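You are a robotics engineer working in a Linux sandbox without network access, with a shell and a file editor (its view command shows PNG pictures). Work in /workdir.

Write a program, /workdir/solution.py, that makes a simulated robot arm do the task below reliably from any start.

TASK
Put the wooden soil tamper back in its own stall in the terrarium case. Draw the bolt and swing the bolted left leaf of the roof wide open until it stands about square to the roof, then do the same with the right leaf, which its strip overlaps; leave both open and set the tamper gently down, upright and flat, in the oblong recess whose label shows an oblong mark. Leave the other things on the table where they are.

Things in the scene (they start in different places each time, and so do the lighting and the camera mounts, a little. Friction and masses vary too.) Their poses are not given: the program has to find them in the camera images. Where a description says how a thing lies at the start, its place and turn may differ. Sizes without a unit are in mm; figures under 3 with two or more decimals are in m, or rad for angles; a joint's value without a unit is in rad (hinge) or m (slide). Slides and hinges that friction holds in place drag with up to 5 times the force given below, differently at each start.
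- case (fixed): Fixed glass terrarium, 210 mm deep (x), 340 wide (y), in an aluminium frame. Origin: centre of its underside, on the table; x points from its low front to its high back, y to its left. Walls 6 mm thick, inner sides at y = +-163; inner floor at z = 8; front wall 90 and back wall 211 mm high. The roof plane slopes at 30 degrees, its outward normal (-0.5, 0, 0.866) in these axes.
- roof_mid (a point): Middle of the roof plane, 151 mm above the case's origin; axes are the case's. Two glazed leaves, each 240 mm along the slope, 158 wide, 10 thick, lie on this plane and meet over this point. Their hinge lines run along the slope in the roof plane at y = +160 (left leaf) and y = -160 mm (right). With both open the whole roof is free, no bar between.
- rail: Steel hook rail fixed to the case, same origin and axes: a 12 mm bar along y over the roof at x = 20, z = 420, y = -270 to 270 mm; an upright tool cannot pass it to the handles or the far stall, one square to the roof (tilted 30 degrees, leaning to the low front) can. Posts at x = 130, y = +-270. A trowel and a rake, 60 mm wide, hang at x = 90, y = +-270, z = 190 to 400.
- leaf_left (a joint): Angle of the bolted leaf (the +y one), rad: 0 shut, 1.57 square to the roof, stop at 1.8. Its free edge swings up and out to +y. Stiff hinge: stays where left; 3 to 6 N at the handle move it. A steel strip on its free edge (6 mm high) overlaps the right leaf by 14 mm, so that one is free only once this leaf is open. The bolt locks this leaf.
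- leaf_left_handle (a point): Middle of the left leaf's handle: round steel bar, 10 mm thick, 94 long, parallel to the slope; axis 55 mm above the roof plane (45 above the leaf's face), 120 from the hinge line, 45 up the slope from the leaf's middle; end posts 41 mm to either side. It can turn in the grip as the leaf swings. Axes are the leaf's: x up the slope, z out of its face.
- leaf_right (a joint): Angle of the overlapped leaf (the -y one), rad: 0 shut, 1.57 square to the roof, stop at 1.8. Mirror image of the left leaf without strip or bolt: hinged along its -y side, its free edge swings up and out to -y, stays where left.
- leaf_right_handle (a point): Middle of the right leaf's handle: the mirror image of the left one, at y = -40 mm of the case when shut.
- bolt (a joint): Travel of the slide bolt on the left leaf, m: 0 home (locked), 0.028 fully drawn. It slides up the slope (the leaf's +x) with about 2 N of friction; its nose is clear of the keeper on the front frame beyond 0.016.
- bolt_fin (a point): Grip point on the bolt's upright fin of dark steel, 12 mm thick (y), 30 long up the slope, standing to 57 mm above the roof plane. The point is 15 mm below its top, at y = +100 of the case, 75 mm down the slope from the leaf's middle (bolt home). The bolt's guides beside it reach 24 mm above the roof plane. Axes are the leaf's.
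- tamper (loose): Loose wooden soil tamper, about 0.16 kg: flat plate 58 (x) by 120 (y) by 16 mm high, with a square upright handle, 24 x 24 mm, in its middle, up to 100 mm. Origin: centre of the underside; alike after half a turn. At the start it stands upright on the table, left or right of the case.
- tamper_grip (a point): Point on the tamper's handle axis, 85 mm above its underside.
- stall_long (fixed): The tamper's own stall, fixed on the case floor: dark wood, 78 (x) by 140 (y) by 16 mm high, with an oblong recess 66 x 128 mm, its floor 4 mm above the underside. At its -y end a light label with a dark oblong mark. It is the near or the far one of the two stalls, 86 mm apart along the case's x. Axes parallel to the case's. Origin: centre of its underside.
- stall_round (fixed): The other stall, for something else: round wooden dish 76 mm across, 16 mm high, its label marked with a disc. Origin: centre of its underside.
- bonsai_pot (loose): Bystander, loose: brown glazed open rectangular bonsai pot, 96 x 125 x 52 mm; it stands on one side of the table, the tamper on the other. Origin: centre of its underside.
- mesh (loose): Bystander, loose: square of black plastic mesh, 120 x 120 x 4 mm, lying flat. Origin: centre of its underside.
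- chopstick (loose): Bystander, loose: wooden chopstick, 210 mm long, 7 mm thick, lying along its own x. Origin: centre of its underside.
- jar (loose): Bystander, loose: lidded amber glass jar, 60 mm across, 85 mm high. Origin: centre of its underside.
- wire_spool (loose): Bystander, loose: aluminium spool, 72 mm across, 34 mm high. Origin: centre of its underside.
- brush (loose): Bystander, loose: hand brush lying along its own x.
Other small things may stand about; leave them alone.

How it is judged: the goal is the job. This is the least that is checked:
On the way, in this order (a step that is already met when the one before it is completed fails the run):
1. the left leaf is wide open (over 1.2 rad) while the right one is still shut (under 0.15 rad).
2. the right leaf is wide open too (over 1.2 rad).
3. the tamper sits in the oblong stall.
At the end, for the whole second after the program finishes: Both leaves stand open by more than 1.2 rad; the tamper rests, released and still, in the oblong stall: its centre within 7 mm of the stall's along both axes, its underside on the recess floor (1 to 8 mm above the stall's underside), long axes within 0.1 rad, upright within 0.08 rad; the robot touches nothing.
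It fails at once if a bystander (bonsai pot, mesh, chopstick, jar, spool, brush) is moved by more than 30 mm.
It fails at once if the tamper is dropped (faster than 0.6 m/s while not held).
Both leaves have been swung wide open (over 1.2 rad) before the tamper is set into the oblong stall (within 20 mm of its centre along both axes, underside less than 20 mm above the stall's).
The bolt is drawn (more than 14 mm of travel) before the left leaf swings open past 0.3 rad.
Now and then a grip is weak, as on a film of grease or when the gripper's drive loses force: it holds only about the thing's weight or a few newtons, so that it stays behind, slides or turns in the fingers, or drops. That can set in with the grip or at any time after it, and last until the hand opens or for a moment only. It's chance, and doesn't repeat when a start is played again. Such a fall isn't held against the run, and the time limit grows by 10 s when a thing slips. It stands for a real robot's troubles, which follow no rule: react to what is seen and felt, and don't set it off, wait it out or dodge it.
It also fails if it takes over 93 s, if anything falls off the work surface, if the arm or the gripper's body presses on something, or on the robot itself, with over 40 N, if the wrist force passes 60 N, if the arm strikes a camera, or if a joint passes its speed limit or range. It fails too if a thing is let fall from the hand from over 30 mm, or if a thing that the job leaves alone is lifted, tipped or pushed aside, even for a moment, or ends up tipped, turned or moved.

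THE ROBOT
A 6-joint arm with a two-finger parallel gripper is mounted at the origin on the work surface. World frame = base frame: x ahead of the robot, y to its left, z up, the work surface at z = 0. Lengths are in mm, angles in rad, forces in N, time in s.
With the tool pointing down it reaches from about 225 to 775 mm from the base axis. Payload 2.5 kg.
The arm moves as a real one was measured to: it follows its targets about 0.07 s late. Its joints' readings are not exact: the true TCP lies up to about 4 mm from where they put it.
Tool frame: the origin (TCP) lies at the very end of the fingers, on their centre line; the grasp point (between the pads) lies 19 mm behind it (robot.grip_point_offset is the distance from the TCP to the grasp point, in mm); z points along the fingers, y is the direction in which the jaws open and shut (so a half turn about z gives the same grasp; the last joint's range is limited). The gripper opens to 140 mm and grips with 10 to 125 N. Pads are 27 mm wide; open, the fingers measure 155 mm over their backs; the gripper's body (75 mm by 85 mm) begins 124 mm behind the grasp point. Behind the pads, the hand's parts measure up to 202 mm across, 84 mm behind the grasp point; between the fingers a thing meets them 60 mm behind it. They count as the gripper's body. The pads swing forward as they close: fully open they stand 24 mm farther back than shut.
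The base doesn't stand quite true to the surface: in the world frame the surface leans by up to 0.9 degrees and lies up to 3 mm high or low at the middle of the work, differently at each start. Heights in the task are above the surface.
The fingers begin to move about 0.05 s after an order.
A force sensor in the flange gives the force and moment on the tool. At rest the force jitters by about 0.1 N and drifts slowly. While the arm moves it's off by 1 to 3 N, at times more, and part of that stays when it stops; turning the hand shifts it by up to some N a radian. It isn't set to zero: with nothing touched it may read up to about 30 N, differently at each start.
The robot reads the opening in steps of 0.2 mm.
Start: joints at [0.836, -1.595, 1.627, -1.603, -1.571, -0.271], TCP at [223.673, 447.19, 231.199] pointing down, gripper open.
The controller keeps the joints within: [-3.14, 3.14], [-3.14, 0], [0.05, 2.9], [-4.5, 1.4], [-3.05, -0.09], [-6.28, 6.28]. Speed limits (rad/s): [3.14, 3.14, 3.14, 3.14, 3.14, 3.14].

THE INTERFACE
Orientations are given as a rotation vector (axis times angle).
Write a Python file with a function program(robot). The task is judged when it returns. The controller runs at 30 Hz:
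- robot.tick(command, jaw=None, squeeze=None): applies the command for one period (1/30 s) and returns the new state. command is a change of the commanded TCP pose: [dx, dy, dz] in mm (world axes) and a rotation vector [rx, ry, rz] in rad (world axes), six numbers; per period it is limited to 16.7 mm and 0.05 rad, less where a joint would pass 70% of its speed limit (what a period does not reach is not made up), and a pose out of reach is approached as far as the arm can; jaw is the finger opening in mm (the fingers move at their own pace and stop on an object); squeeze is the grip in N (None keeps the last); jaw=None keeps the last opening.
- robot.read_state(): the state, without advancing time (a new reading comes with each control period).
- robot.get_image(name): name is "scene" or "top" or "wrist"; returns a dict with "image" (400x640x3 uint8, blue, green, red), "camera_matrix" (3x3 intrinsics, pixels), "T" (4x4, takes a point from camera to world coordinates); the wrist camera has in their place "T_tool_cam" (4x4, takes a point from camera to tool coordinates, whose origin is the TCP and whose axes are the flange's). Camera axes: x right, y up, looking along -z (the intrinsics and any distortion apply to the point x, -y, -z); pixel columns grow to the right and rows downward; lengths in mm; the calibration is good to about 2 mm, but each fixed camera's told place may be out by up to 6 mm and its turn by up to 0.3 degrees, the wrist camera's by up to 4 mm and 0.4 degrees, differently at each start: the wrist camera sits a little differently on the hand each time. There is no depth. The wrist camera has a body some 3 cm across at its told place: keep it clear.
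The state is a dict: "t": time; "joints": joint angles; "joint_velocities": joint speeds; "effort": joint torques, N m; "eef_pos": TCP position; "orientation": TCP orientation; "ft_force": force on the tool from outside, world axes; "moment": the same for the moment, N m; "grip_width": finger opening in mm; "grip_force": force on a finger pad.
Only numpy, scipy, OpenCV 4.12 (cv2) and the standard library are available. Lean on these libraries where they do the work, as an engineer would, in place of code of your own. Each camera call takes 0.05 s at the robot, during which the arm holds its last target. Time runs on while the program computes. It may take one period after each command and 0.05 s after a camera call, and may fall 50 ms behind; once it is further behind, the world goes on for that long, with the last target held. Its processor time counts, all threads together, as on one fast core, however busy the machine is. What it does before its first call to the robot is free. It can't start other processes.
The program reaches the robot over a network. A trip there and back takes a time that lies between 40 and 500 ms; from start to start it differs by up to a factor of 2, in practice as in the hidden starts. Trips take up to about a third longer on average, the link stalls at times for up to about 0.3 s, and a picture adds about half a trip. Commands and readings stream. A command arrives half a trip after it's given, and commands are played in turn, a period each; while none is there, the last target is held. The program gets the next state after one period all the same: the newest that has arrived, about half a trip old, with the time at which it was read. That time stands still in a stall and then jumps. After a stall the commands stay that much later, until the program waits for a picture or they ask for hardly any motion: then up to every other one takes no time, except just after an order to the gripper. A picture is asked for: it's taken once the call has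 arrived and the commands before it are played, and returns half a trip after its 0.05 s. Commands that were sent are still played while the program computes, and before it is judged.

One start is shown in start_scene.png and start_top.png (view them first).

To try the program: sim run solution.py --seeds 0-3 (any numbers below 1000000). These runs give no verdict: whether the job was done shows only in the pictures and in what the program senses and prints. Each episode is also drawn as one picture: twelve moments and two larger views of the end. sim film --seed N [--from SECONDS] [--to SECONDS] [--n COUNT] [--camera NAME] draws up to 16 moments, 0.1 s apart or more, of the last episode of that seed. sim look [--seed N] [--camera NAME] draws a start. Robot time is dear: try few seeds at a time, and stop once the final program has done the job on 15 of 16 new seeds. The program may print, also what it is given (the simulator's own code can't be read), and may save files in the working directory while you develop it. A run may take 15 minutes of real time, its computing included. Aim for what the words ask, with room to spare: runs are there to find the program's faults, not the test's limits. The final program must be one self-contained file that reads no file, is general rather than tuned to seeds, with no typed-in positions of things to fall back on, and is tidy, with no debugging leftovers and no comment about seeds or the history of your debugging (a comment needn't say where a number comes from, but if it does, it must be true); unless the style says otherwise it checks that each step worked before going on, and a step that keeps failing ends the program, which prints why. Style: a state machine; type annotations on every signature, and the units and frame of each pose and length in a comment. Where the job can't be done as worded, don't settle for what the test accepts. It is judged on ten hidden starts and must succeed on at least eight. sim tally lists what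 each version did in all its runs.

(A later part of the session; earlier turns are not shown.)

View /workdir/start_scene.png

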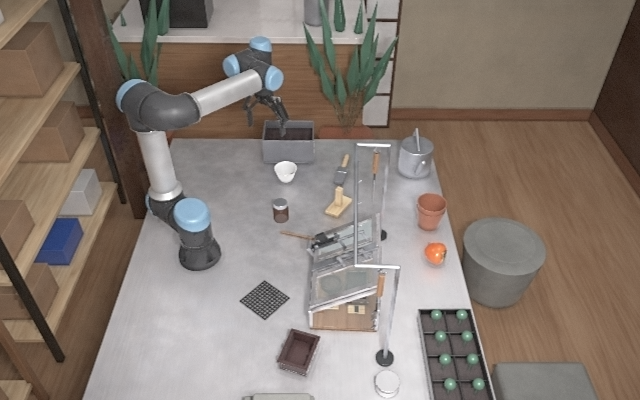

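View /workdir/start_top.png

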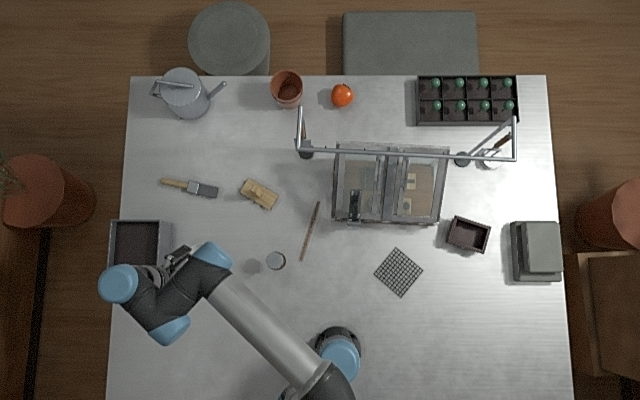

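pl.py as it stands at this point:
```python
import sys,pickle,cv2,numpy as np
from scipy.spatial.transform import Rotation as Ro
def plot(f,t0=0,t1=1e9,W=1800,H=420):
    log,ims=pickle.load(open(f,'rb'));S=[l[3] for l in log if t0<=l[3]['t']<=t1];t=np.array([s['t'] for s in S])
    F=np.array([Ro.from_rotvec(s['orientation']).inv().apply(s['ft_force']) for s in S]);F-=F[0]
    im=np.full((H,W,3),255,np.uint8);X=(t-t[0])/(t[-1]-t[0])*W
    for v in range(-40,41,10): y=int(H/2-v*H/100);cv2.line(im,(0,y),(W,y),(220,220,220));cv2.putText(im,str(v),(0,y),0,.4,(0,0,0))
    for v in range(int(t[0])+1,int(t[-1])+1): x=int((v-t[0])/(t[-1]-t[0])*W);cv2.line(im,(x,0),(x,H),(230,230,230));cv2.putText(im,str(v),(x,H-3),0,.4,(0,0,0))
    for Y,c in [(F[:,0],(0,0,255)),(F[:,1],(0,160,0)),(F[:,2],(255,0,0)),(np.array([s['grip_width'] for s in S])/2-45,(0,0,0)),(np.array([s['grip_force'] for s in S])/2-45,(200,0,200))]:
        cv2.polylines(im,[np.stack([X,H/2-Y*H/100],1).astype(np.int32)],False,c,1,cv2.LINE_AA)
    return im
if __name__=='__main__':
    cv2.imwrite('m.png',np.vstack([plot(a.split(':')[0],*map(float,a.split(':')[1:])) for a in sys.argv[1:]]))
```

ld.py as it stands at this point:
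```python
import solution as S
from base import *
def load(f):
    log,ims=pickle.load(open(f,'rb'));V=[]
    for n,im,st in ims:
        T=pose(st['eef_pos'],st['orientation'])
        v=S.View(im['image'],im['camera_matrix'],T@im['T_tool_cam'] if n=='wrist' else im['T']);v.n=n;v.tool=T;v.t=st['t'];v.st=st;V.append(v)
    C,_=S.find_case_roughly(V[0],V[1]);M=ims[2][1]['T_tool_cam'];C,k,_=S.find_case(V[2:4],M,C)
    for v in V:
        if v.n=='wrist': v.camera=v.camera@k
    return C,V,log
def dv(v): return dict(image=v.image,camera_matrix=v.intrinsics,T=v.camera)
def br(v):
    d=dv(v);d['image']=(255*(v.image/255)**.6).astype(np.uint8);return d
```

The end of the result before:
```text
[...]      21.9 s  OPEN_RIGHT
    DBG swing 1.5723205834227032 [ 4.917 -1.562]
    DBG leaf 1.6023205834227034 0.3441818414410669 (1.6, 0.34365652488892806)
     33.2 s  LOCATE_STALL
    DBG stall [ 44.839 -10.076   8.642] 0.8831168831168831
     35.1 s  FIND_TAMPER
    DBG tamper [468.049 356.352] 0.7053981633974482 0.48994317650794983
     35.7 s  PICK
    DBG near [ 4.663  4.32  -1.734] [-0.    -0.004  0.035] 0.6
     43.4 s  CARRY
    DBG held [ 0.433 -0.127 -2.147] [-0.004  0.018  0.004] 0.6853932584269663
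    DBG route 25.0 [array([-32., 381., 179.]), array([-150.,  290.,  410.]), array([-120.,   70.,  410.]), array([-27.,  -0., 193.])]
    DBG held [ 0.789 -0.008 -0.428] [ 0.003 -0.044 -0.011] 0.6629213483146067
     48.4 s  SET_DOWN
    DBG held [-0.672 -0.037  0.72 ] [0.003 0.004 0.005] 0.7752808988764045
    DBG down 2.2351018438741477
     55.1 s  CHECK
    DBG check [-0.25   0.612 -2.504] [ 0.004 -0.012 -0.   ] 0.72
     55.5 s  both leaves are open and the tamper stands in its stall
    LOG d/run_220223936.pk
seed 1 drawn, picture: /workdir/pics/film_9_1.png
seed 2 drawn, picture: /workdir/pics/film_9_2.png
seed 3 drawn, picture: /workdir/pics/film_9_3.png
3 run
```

```bash
cd /workdir; python3 pl.py d/run_220223936.pk:4:34 d/run_220223936.pk:38:57 d/run_220222505.pk:4:34 d/run_220222505.pk:38:57 
cat > t8.py <<'E'
from ld import *
import sys
o=[]
for f in sys.argv[1:]:
    C,V,_=load(f);W=[v for v in V if v.n=='wrist'];row=[]
    for v in W[-5:]:
        if 17<v.st['grip_width']<30:
            T,q=S.find_tamper_in_hand(v.within(v.tool),np.linalg.inv(S.tamper_grasp(np.radians(30))));print(v.t,(S.tamper_grasp(np.radians(30))@T)[:3,3],Ro.from_matrix((S.tamper_grasp(np.radians(30))@T)[:3,:3]).as_rotvec(),q)
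            row.append(draw(br(v),S.tamper_edges(v,v.tool@T,45),v.tool@T,3)[350:850,780:1280])
        else: row.append(cv2.resize(br(v)['image'],None,fx=3,fy=3,interpolation=2)[250:750,780:1280])
    o.append(np.hstack(row))
cv2.imwrite('m2.png',np.vstack(o))
E
python3 t8.py d/run_220226636.pk d/run_220222505.pk d/run_220223936.pk
```

View /workdir/m.png

View /workdir/m2.png

View /workdir/pics/film_9_3.png

```text
43.7333 [-0.461  0.184  2.801] [0.003 0.028 0.009] 0.7528089887640449
47.3583 [-1.162  0.135  3.14 ] [0.003 0.052 0.015] 0.7528089887640449
48.9917 [-0.809  0.127  2.861] [-0.002  0.048  0.01 ] 0.7528089887640449
44.1917 [ 2.202 -0.127 -2.069] [-0.001 -0.032 -0.015] 0.5842696629213483
46.8833 [ 2.728 -0.254 -2.442] [-0.001  0.006 -0.002] 0.651685393258427
48.55 [ 2.106 -0.312 -1.711] [-0.001  0.016 -0.001] 0.651685393258427
43.7083 [ 0.479 -0.132 -2.177] [-0.004  0.019  0.003] 0.7078651685393258
47.1333 [ 1.292 -0.072 -2.739] [-0.001 -0.028 -0.006] 0.6966292134831461
48.7917 [ 1.259 -0.138 -0.343] [ 0.003 -0.075  0.   ] 0.7191011235955056
```

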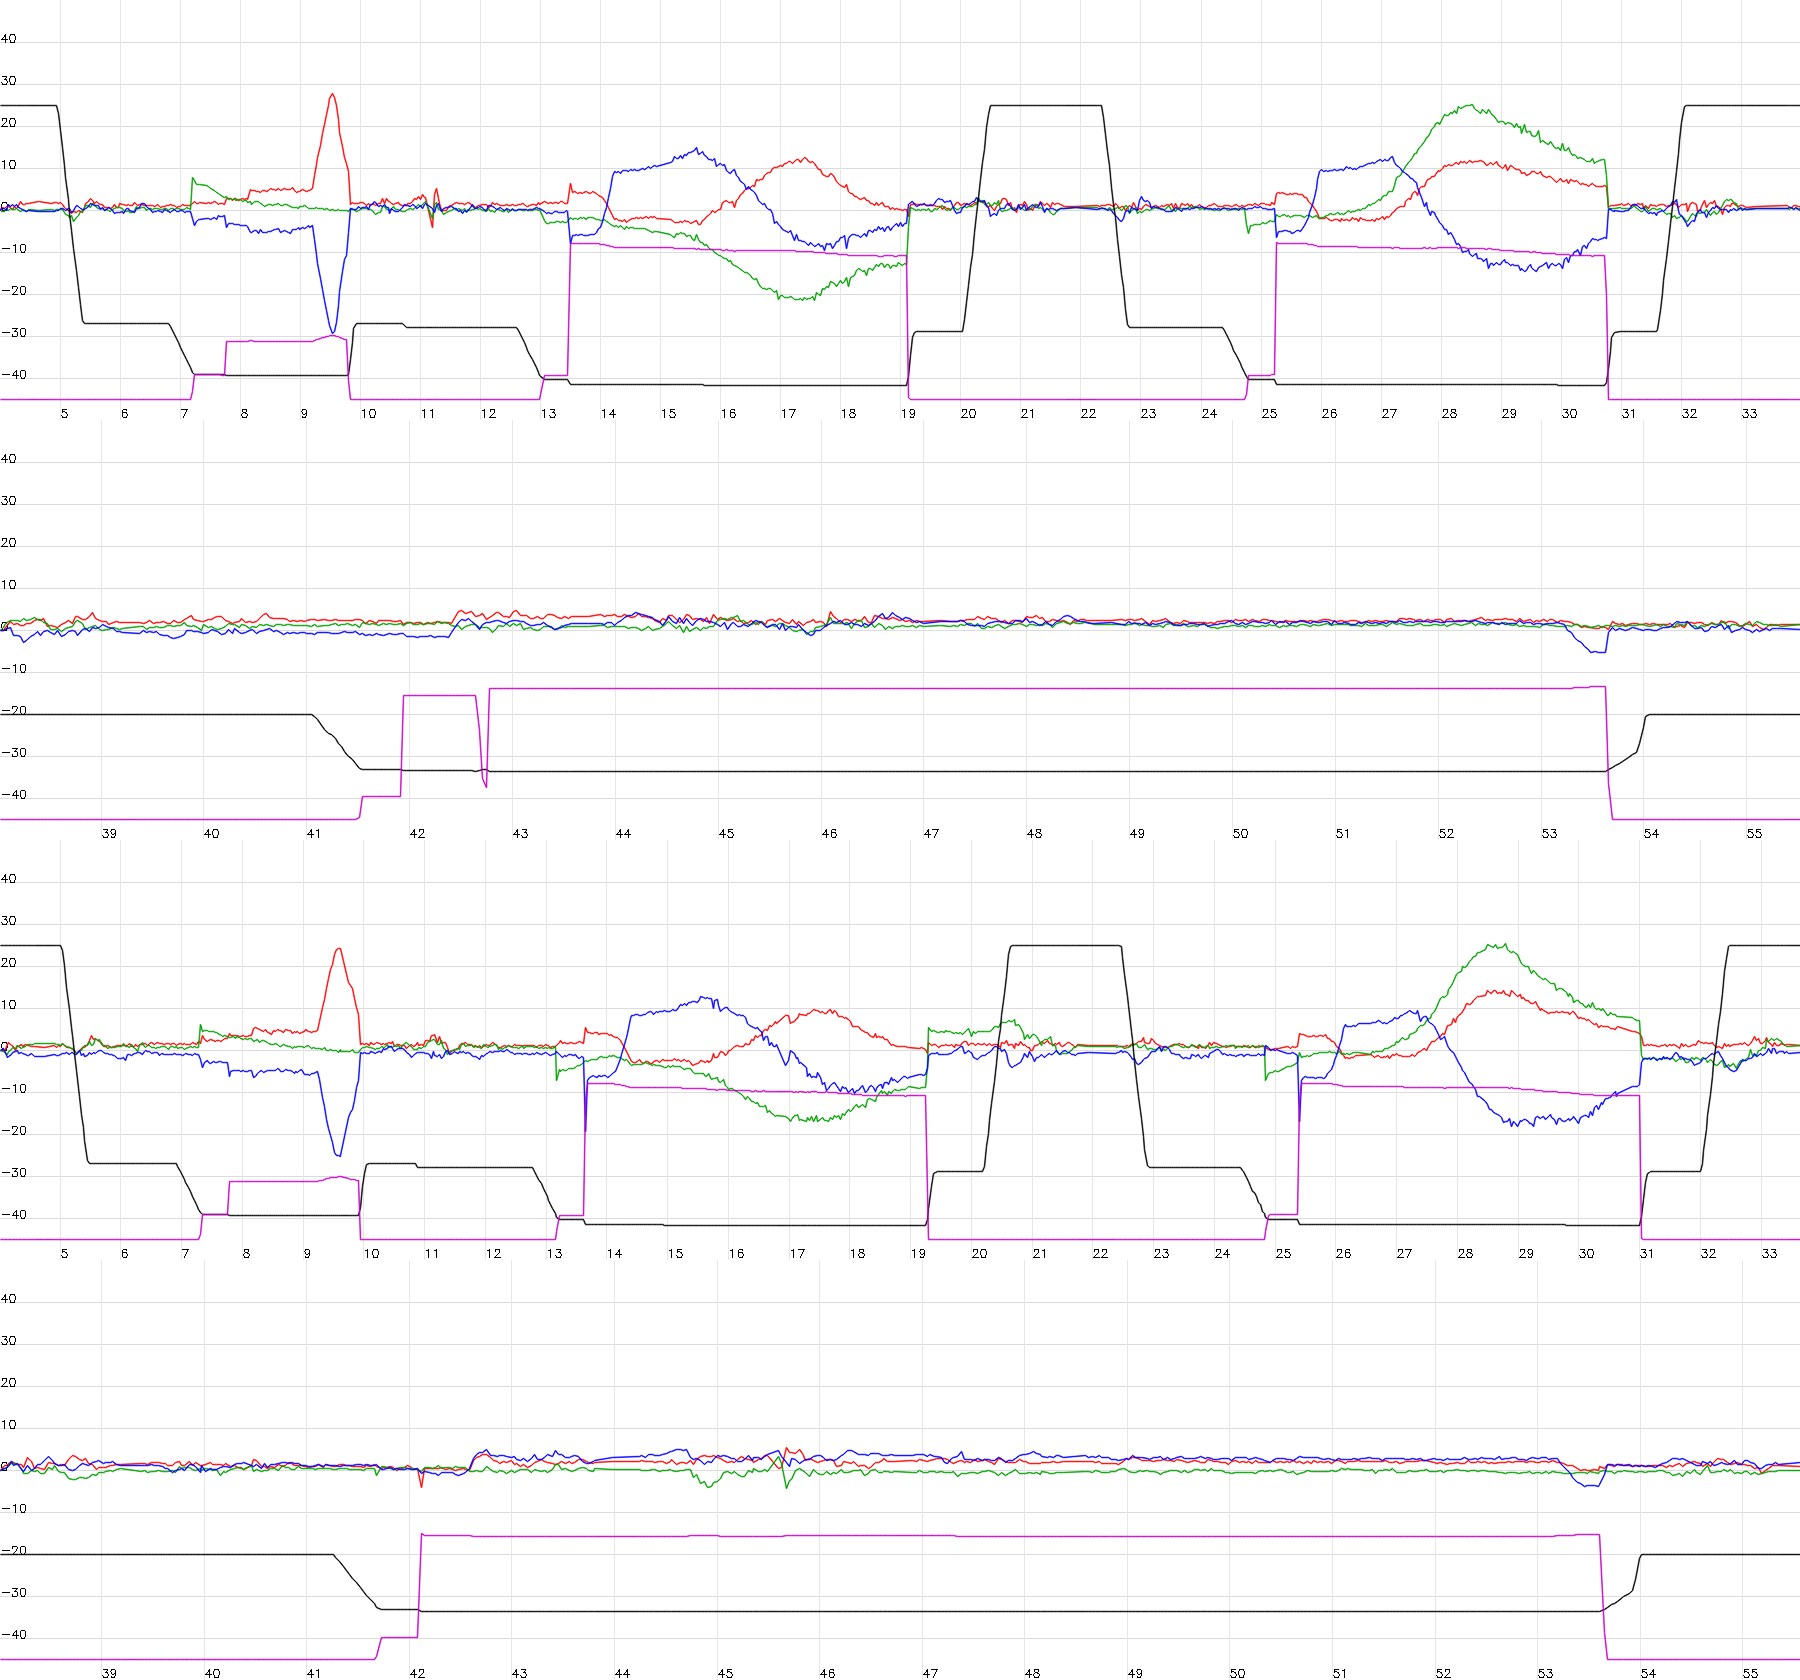

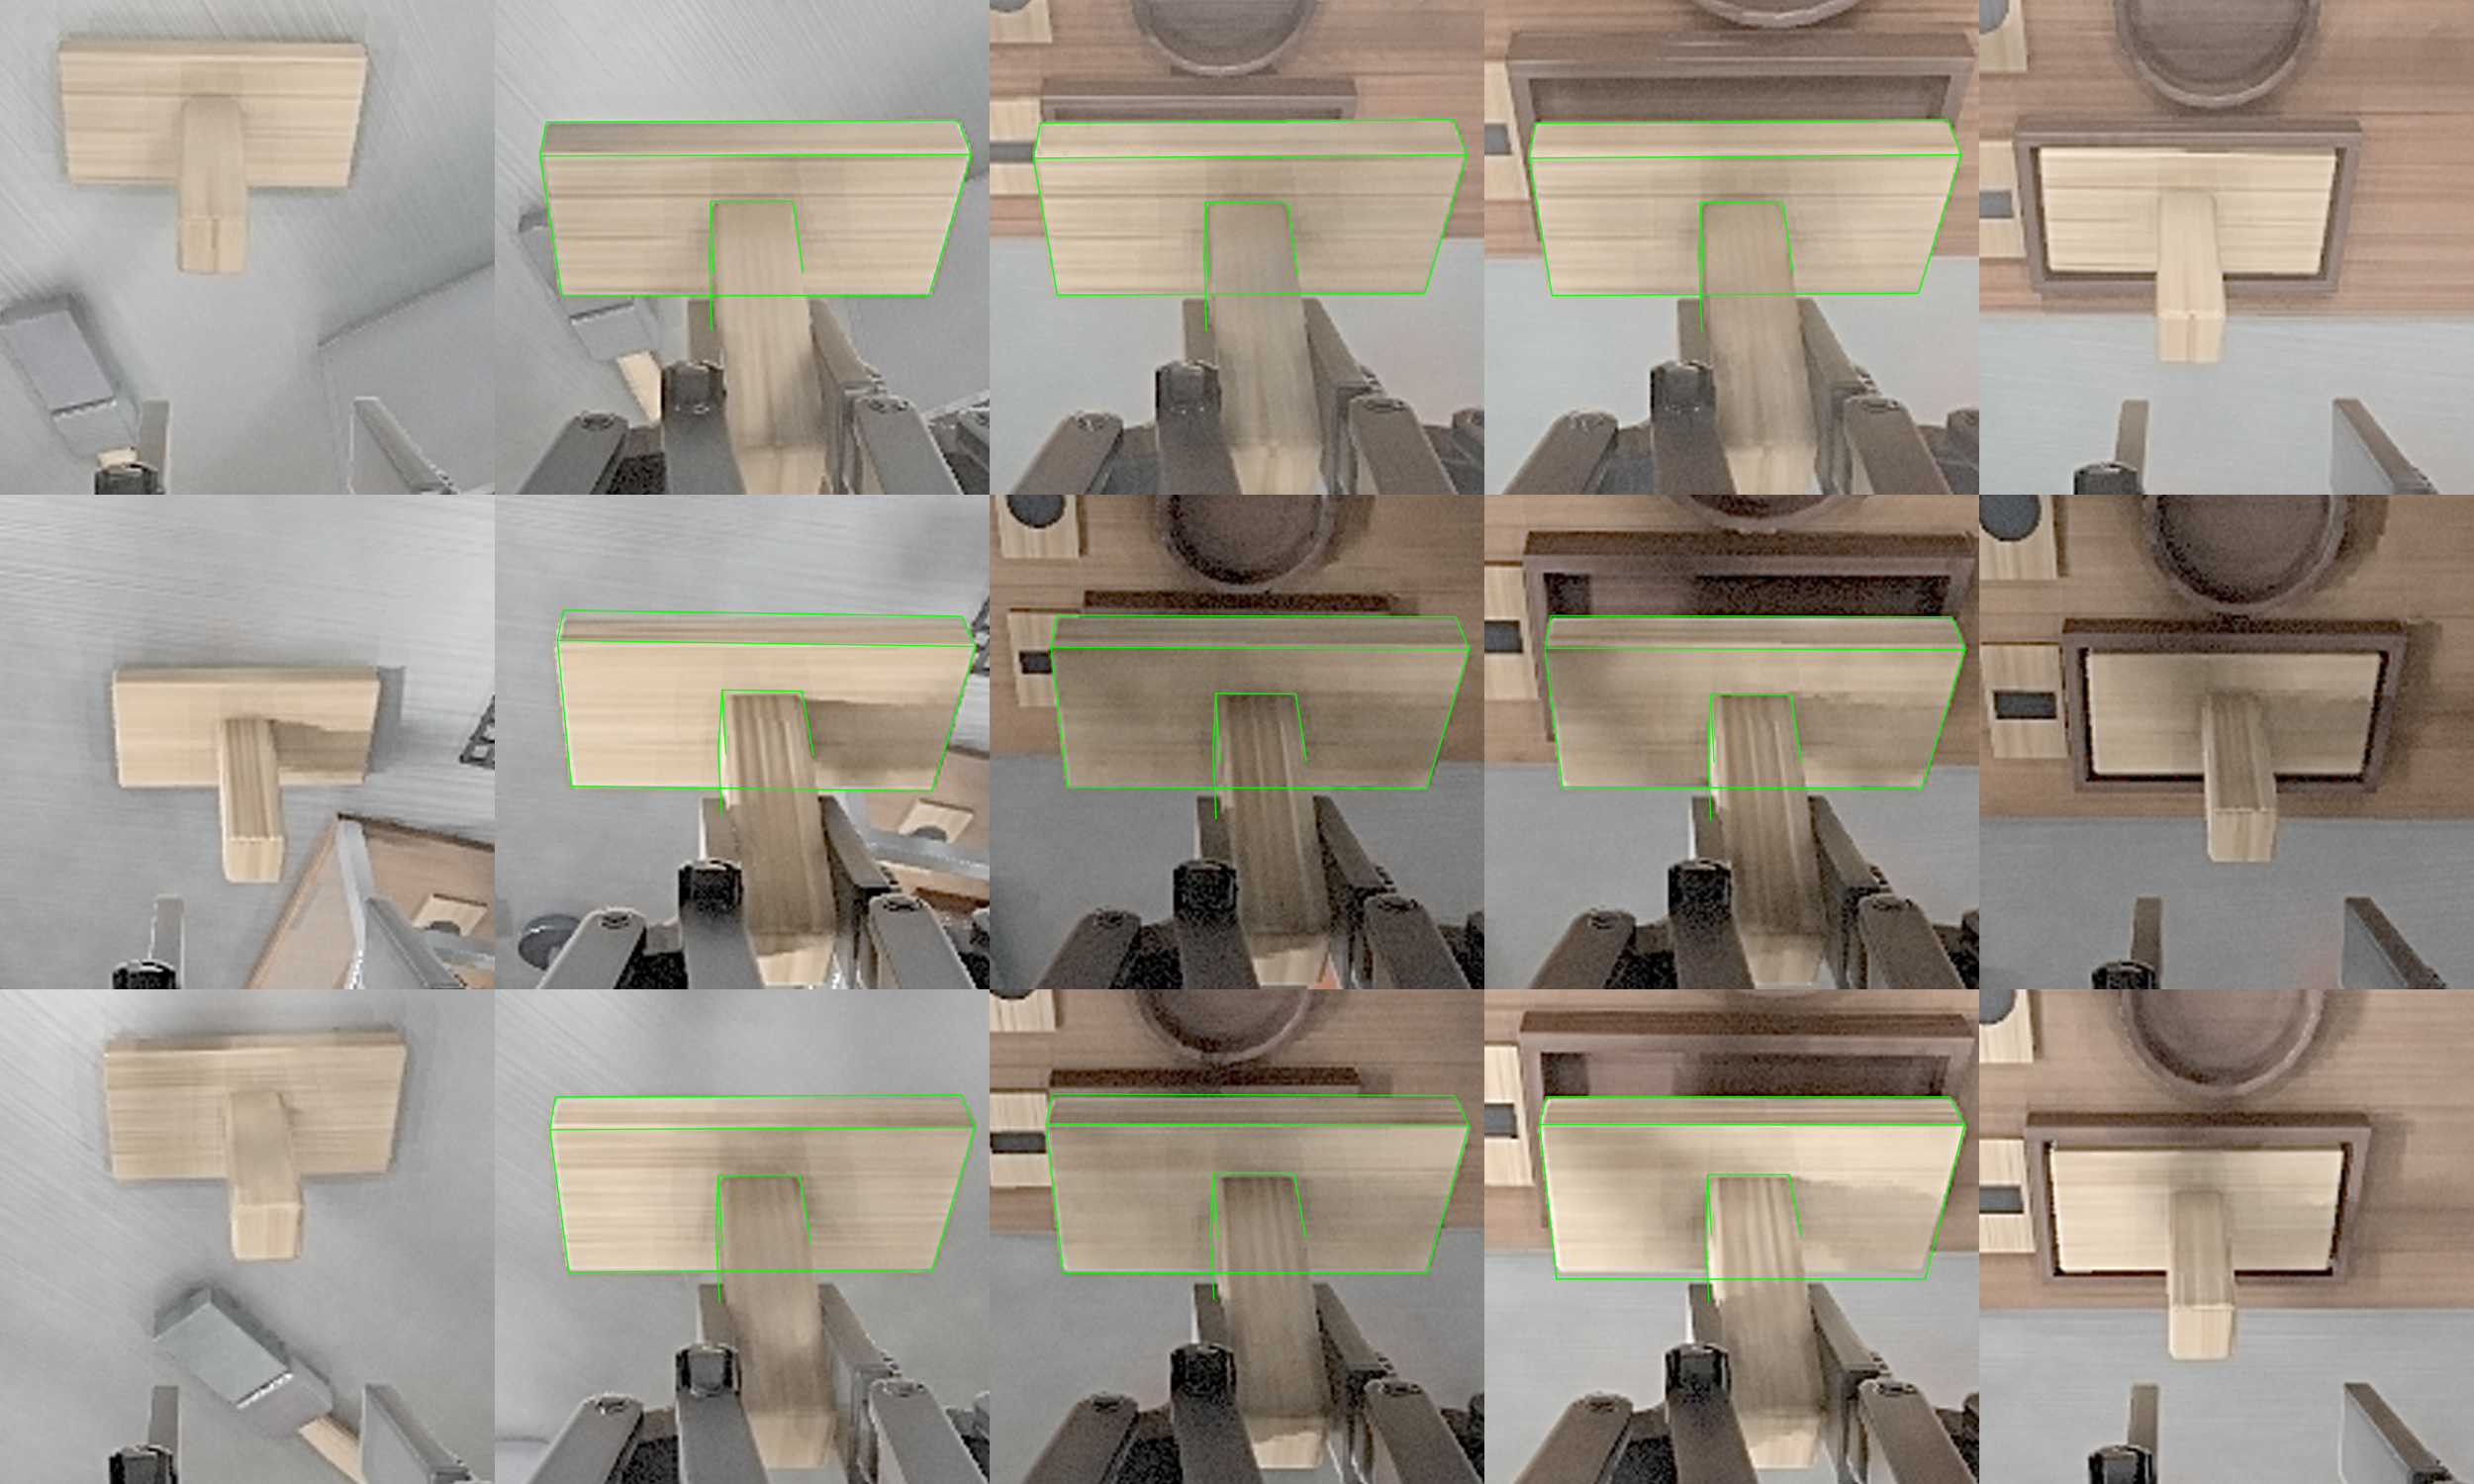

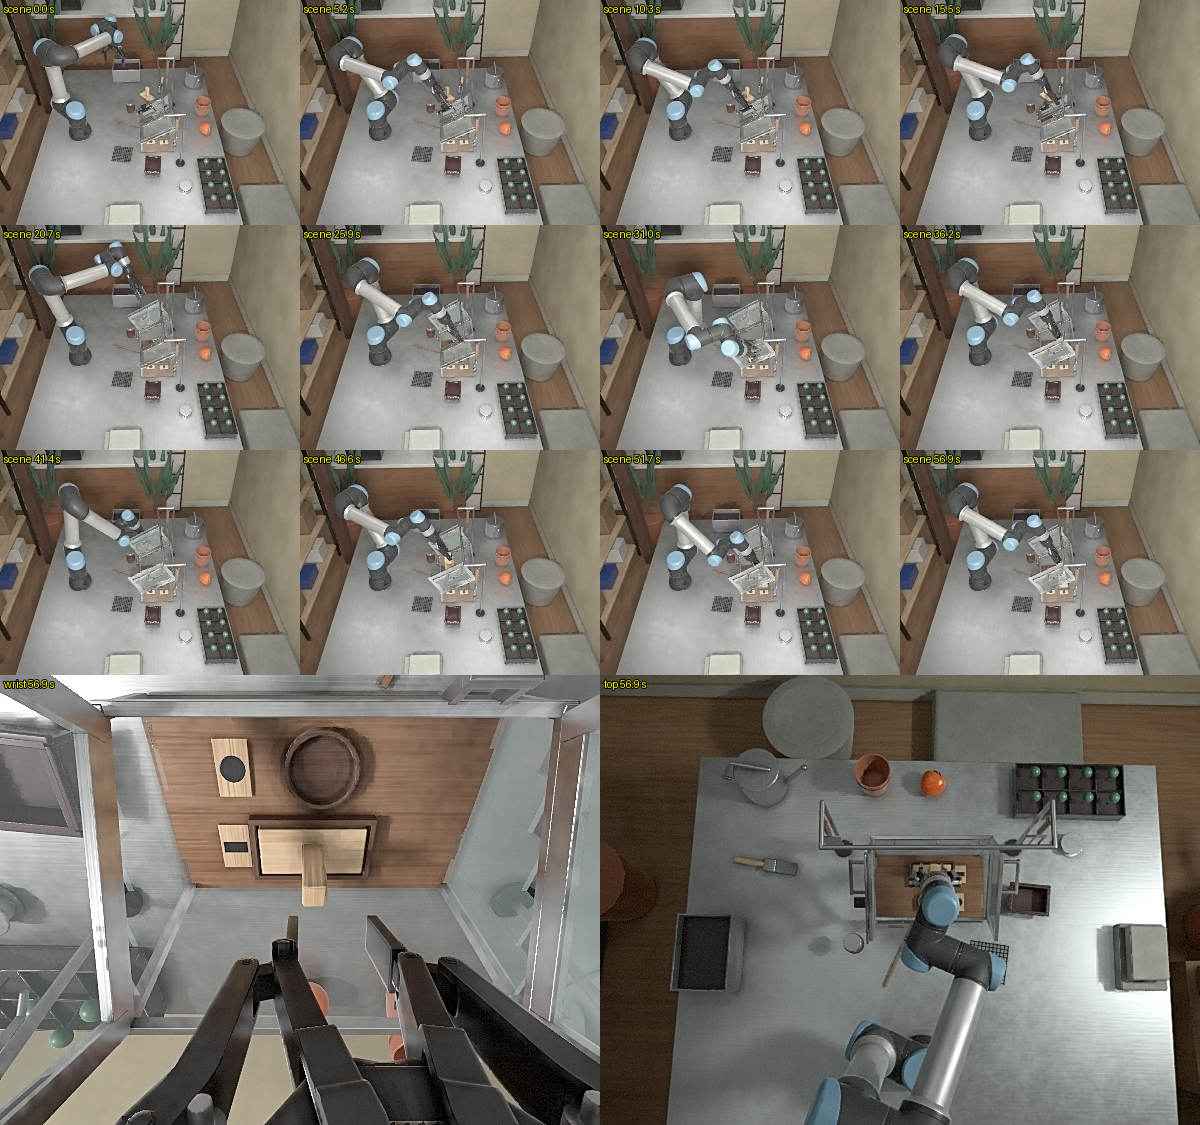

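```bash
cd /workdir; python3 - <<'E'
from ld import *
for f in ['d/run_220223936.pk','d/run_220222505.pk']:
    log,ims=pickle.load(open(f,'rb'));p=np.array([223.673,447.19,231.199])+np.cumsum([l[0][:3] for l in log],0)
    m=np.array([l[3]['eef_pos'] for l in log]);t=np.array([l[3]['t'] for l in log]);F=np.array([l[3]['ft_force'] for l in log])
    u=np.array([.866,0,.5])
    for i in np.where((t>8.0)&(t<9.9))[0][::2]: print(round(t[i],2),round((p[i]-m[i])@u,2),round(-(F[i]-F[t<6.5][-1])@u,1),end=' | ')
    print()
    for i in np.where((t>52)&(t<53.7))[0][::2]: print(round(t[i],2),round((p[i]-m[i])[2],2),round((F[i]-F[t<50][-1])[2],1),end=' | ')
    d=np.diff(t);print('\nstalls',t[1:][d>.15].round(1),d[d>.15].round(2))
    print([(round(l[3]['t'],2),round(l[3]['grip_force']),round(l[3]['grip_width'],1)) for l in log if 42.55<l[3]['t']<42.9])
E
```

```text
8.03 2.03 1.7 | 8.1 4.01 1.7 | 8.17 5.84 3.8 | 8.23 6.29 3.6 | 8.3 6.33 3.5 | 8.37 6.3 3.7 | 8.43 6.29 3.4 | 8.5 6.29 4.1 | 8.57 6.31 3.8 | 8.63 6.31 4.1 | 8.7 6.3 3.9 | 8.77 5.52 3.9 | 8.83 3.99 3.9 | 8.9 2.46 3.7 | 8.97 1.66 3.3 | 9.03 1.56 3.8 | 9.1 1.57 3.4 | 9.16 1.65 3.5 | 9.23 1.7 7.2 | 9.29 2.09 11.6 | 9.37 2.2 17.2 | 9.43 2.08 21.8 | 9.49 1.55 25.6 | 9.57 0.82 25.8 | 9.63 0.59 20.5 | 9.7 0.7 14.1 | 9.77 0.74 10.2 | 9.83 0.33 0.3 | 9.89 0.02 0.5 | 
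52.02 -0.25 0.1 | 52.08 -0.3 -0.2 | 52.16 -0.24 0.0 | 52.22 -0.25 0.1 | 52.29 -0.25 0.1 | 52.36 -0.26 -0.2 | 52.42 -0.25 -0.1 | 52.48 -0.29 0.1 | 52.56 -0.25 0.4 | 52.62 -0.28 0.2 | 52.68 -0.29 0.4 | 52.76 -0.25 0.5 | 52.82 -0.25 0.6 | 52.89 -0.26 0.1 | 52.96 -0.26 0.3 | 53.02 -0.24 0.5 | 53.08 -0.28 0.3 | 53.16 -0.26 0.3 | 53.22 -0.32 0.8 | 53.29 -0.5 2.5 | 53.36 -0.69 4.4 | 53.42 -0.61 5.8 | 53.48 -0.56 7.3 | 53.56 -0.55 7.2 | 53.62 -0.55 7.2 | 53.69 -0.29 1.3 | 
stalls [ 0.5  3.1  4.6  4.9 15.2 21.9 22.3 33.2 33.8 35.2 36.2 37.2 39.4 43.7 47.2 48.8 55.5] [0.46 0.17 0.17 0.22 0.23 0.18 0.38 0.17 0.52 0.18 0.45 0.2  0.17 0.17 0.17 0.17 0.19]
[(42.58, 59, 22.9), (42.6, 59, 22.9), (42.64, 59, 22.7), (42.67, 42, 23.1), (42.71, 19, 23.6), (42.74, 15, 23.7), (42.77, 62, 22.7), (42.81, 62, 22.7), (42.84, 62, 22.7), (42.87, 62, 22.7)]
8.02 -0.03 1.8 | 8.07 0.98 1.6 | 8.14 2.96 1.6 | 8.21 4.52 3.6 | 8.28 4.82 3.2 | 8.35 4.56 2.6 | 8.42 4.56 2.6 | 8.48 4.81 2.1 | 8.54 4.81 2.7 | 8.61 4.81 3.1 | 8.68 4.54 2.7 | 8.75 4.54 3.1 | 8.82 4.55 2.5 | 8.88 3.26 2.6 | 8.94 1.8 2.4 | 9.02 1.14 2.8 | 9.08 1.09 2.8 | 9.14 1.15 2.7 | 9.21 1.17 3.0 | 9.28 1.24 5.2 | 9.35 1.59 10.5 | 9.42 1.98 15.4 | 9.48 1.88 18.5 | 9.55 1.61 22.2 | 9.61 0.98 22.3 | 9.62 0.41 22.4 | 9.74 0.43 14.6 | 9.81 0.46 13.0 | 9.88 0.56 8.7 | 
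52.02 -0.26 0.2 | 52.08 -0.29 0.3 | 52.14 -0.3 0.1 | 52.22 -0.28 0.0 | 52.28 -0.26 -0.3 | 52.35 -0.27 -0.1 | 52.42 -0.28 -0.0 | 52.48 -0.25 -0.3 | 52.55 -0.27 -0.2 | 52.62 -0.24 -0.6 | 52.69 -0.23 -0.2 | 52.76 -0.23 -0.3 | 52.82 -0.27 -0.2 | 52.89 -0.25 0.2 | 52.95 -0.28 -0.5 | 53.02 -0.27 -0.2 | 53.08 -0.28 -0.5 | 53.14 -0.3 -0.3 | 53.22 -0.28 0.9 | 53.29 -0.48 2.6 | 53.34 -0.55 4.1 | 53.42 -0.47 5.8 | 53.48 -0.43 6.4 | 53.56 -0.45 6.2 | 53.61 -0.46 5.6 | 53.68 -0.22 1.3 | 
stalls [ 0.5  3.2  4.9 16.9 19.1 21.9 22.4 26.6 30.9 33.6 34.2 35.6 36.8 37.8 39.4 44.  44.2 46.9 48.6 55.6] [0.52 0.19 0.17 0.15 0.18 0.18 0.44 0.2  0.26 0.18 0.52 0.18 0.67 0.22 0.2  0.18 0.26 0.17 0.22 0.21]
[(42.58, 59, 22.7), (42.62, 59, 22.7), (42.65, 59, 22.7), (42.68, 59, 22.7), (42.71, 59, 22.7), (42.75, 59, 22.7), (42.79, 59, 22.7), (42.82, 59, 22.7), (42.86, 59, 22.7), (42.88, 59, 22.7)]
```

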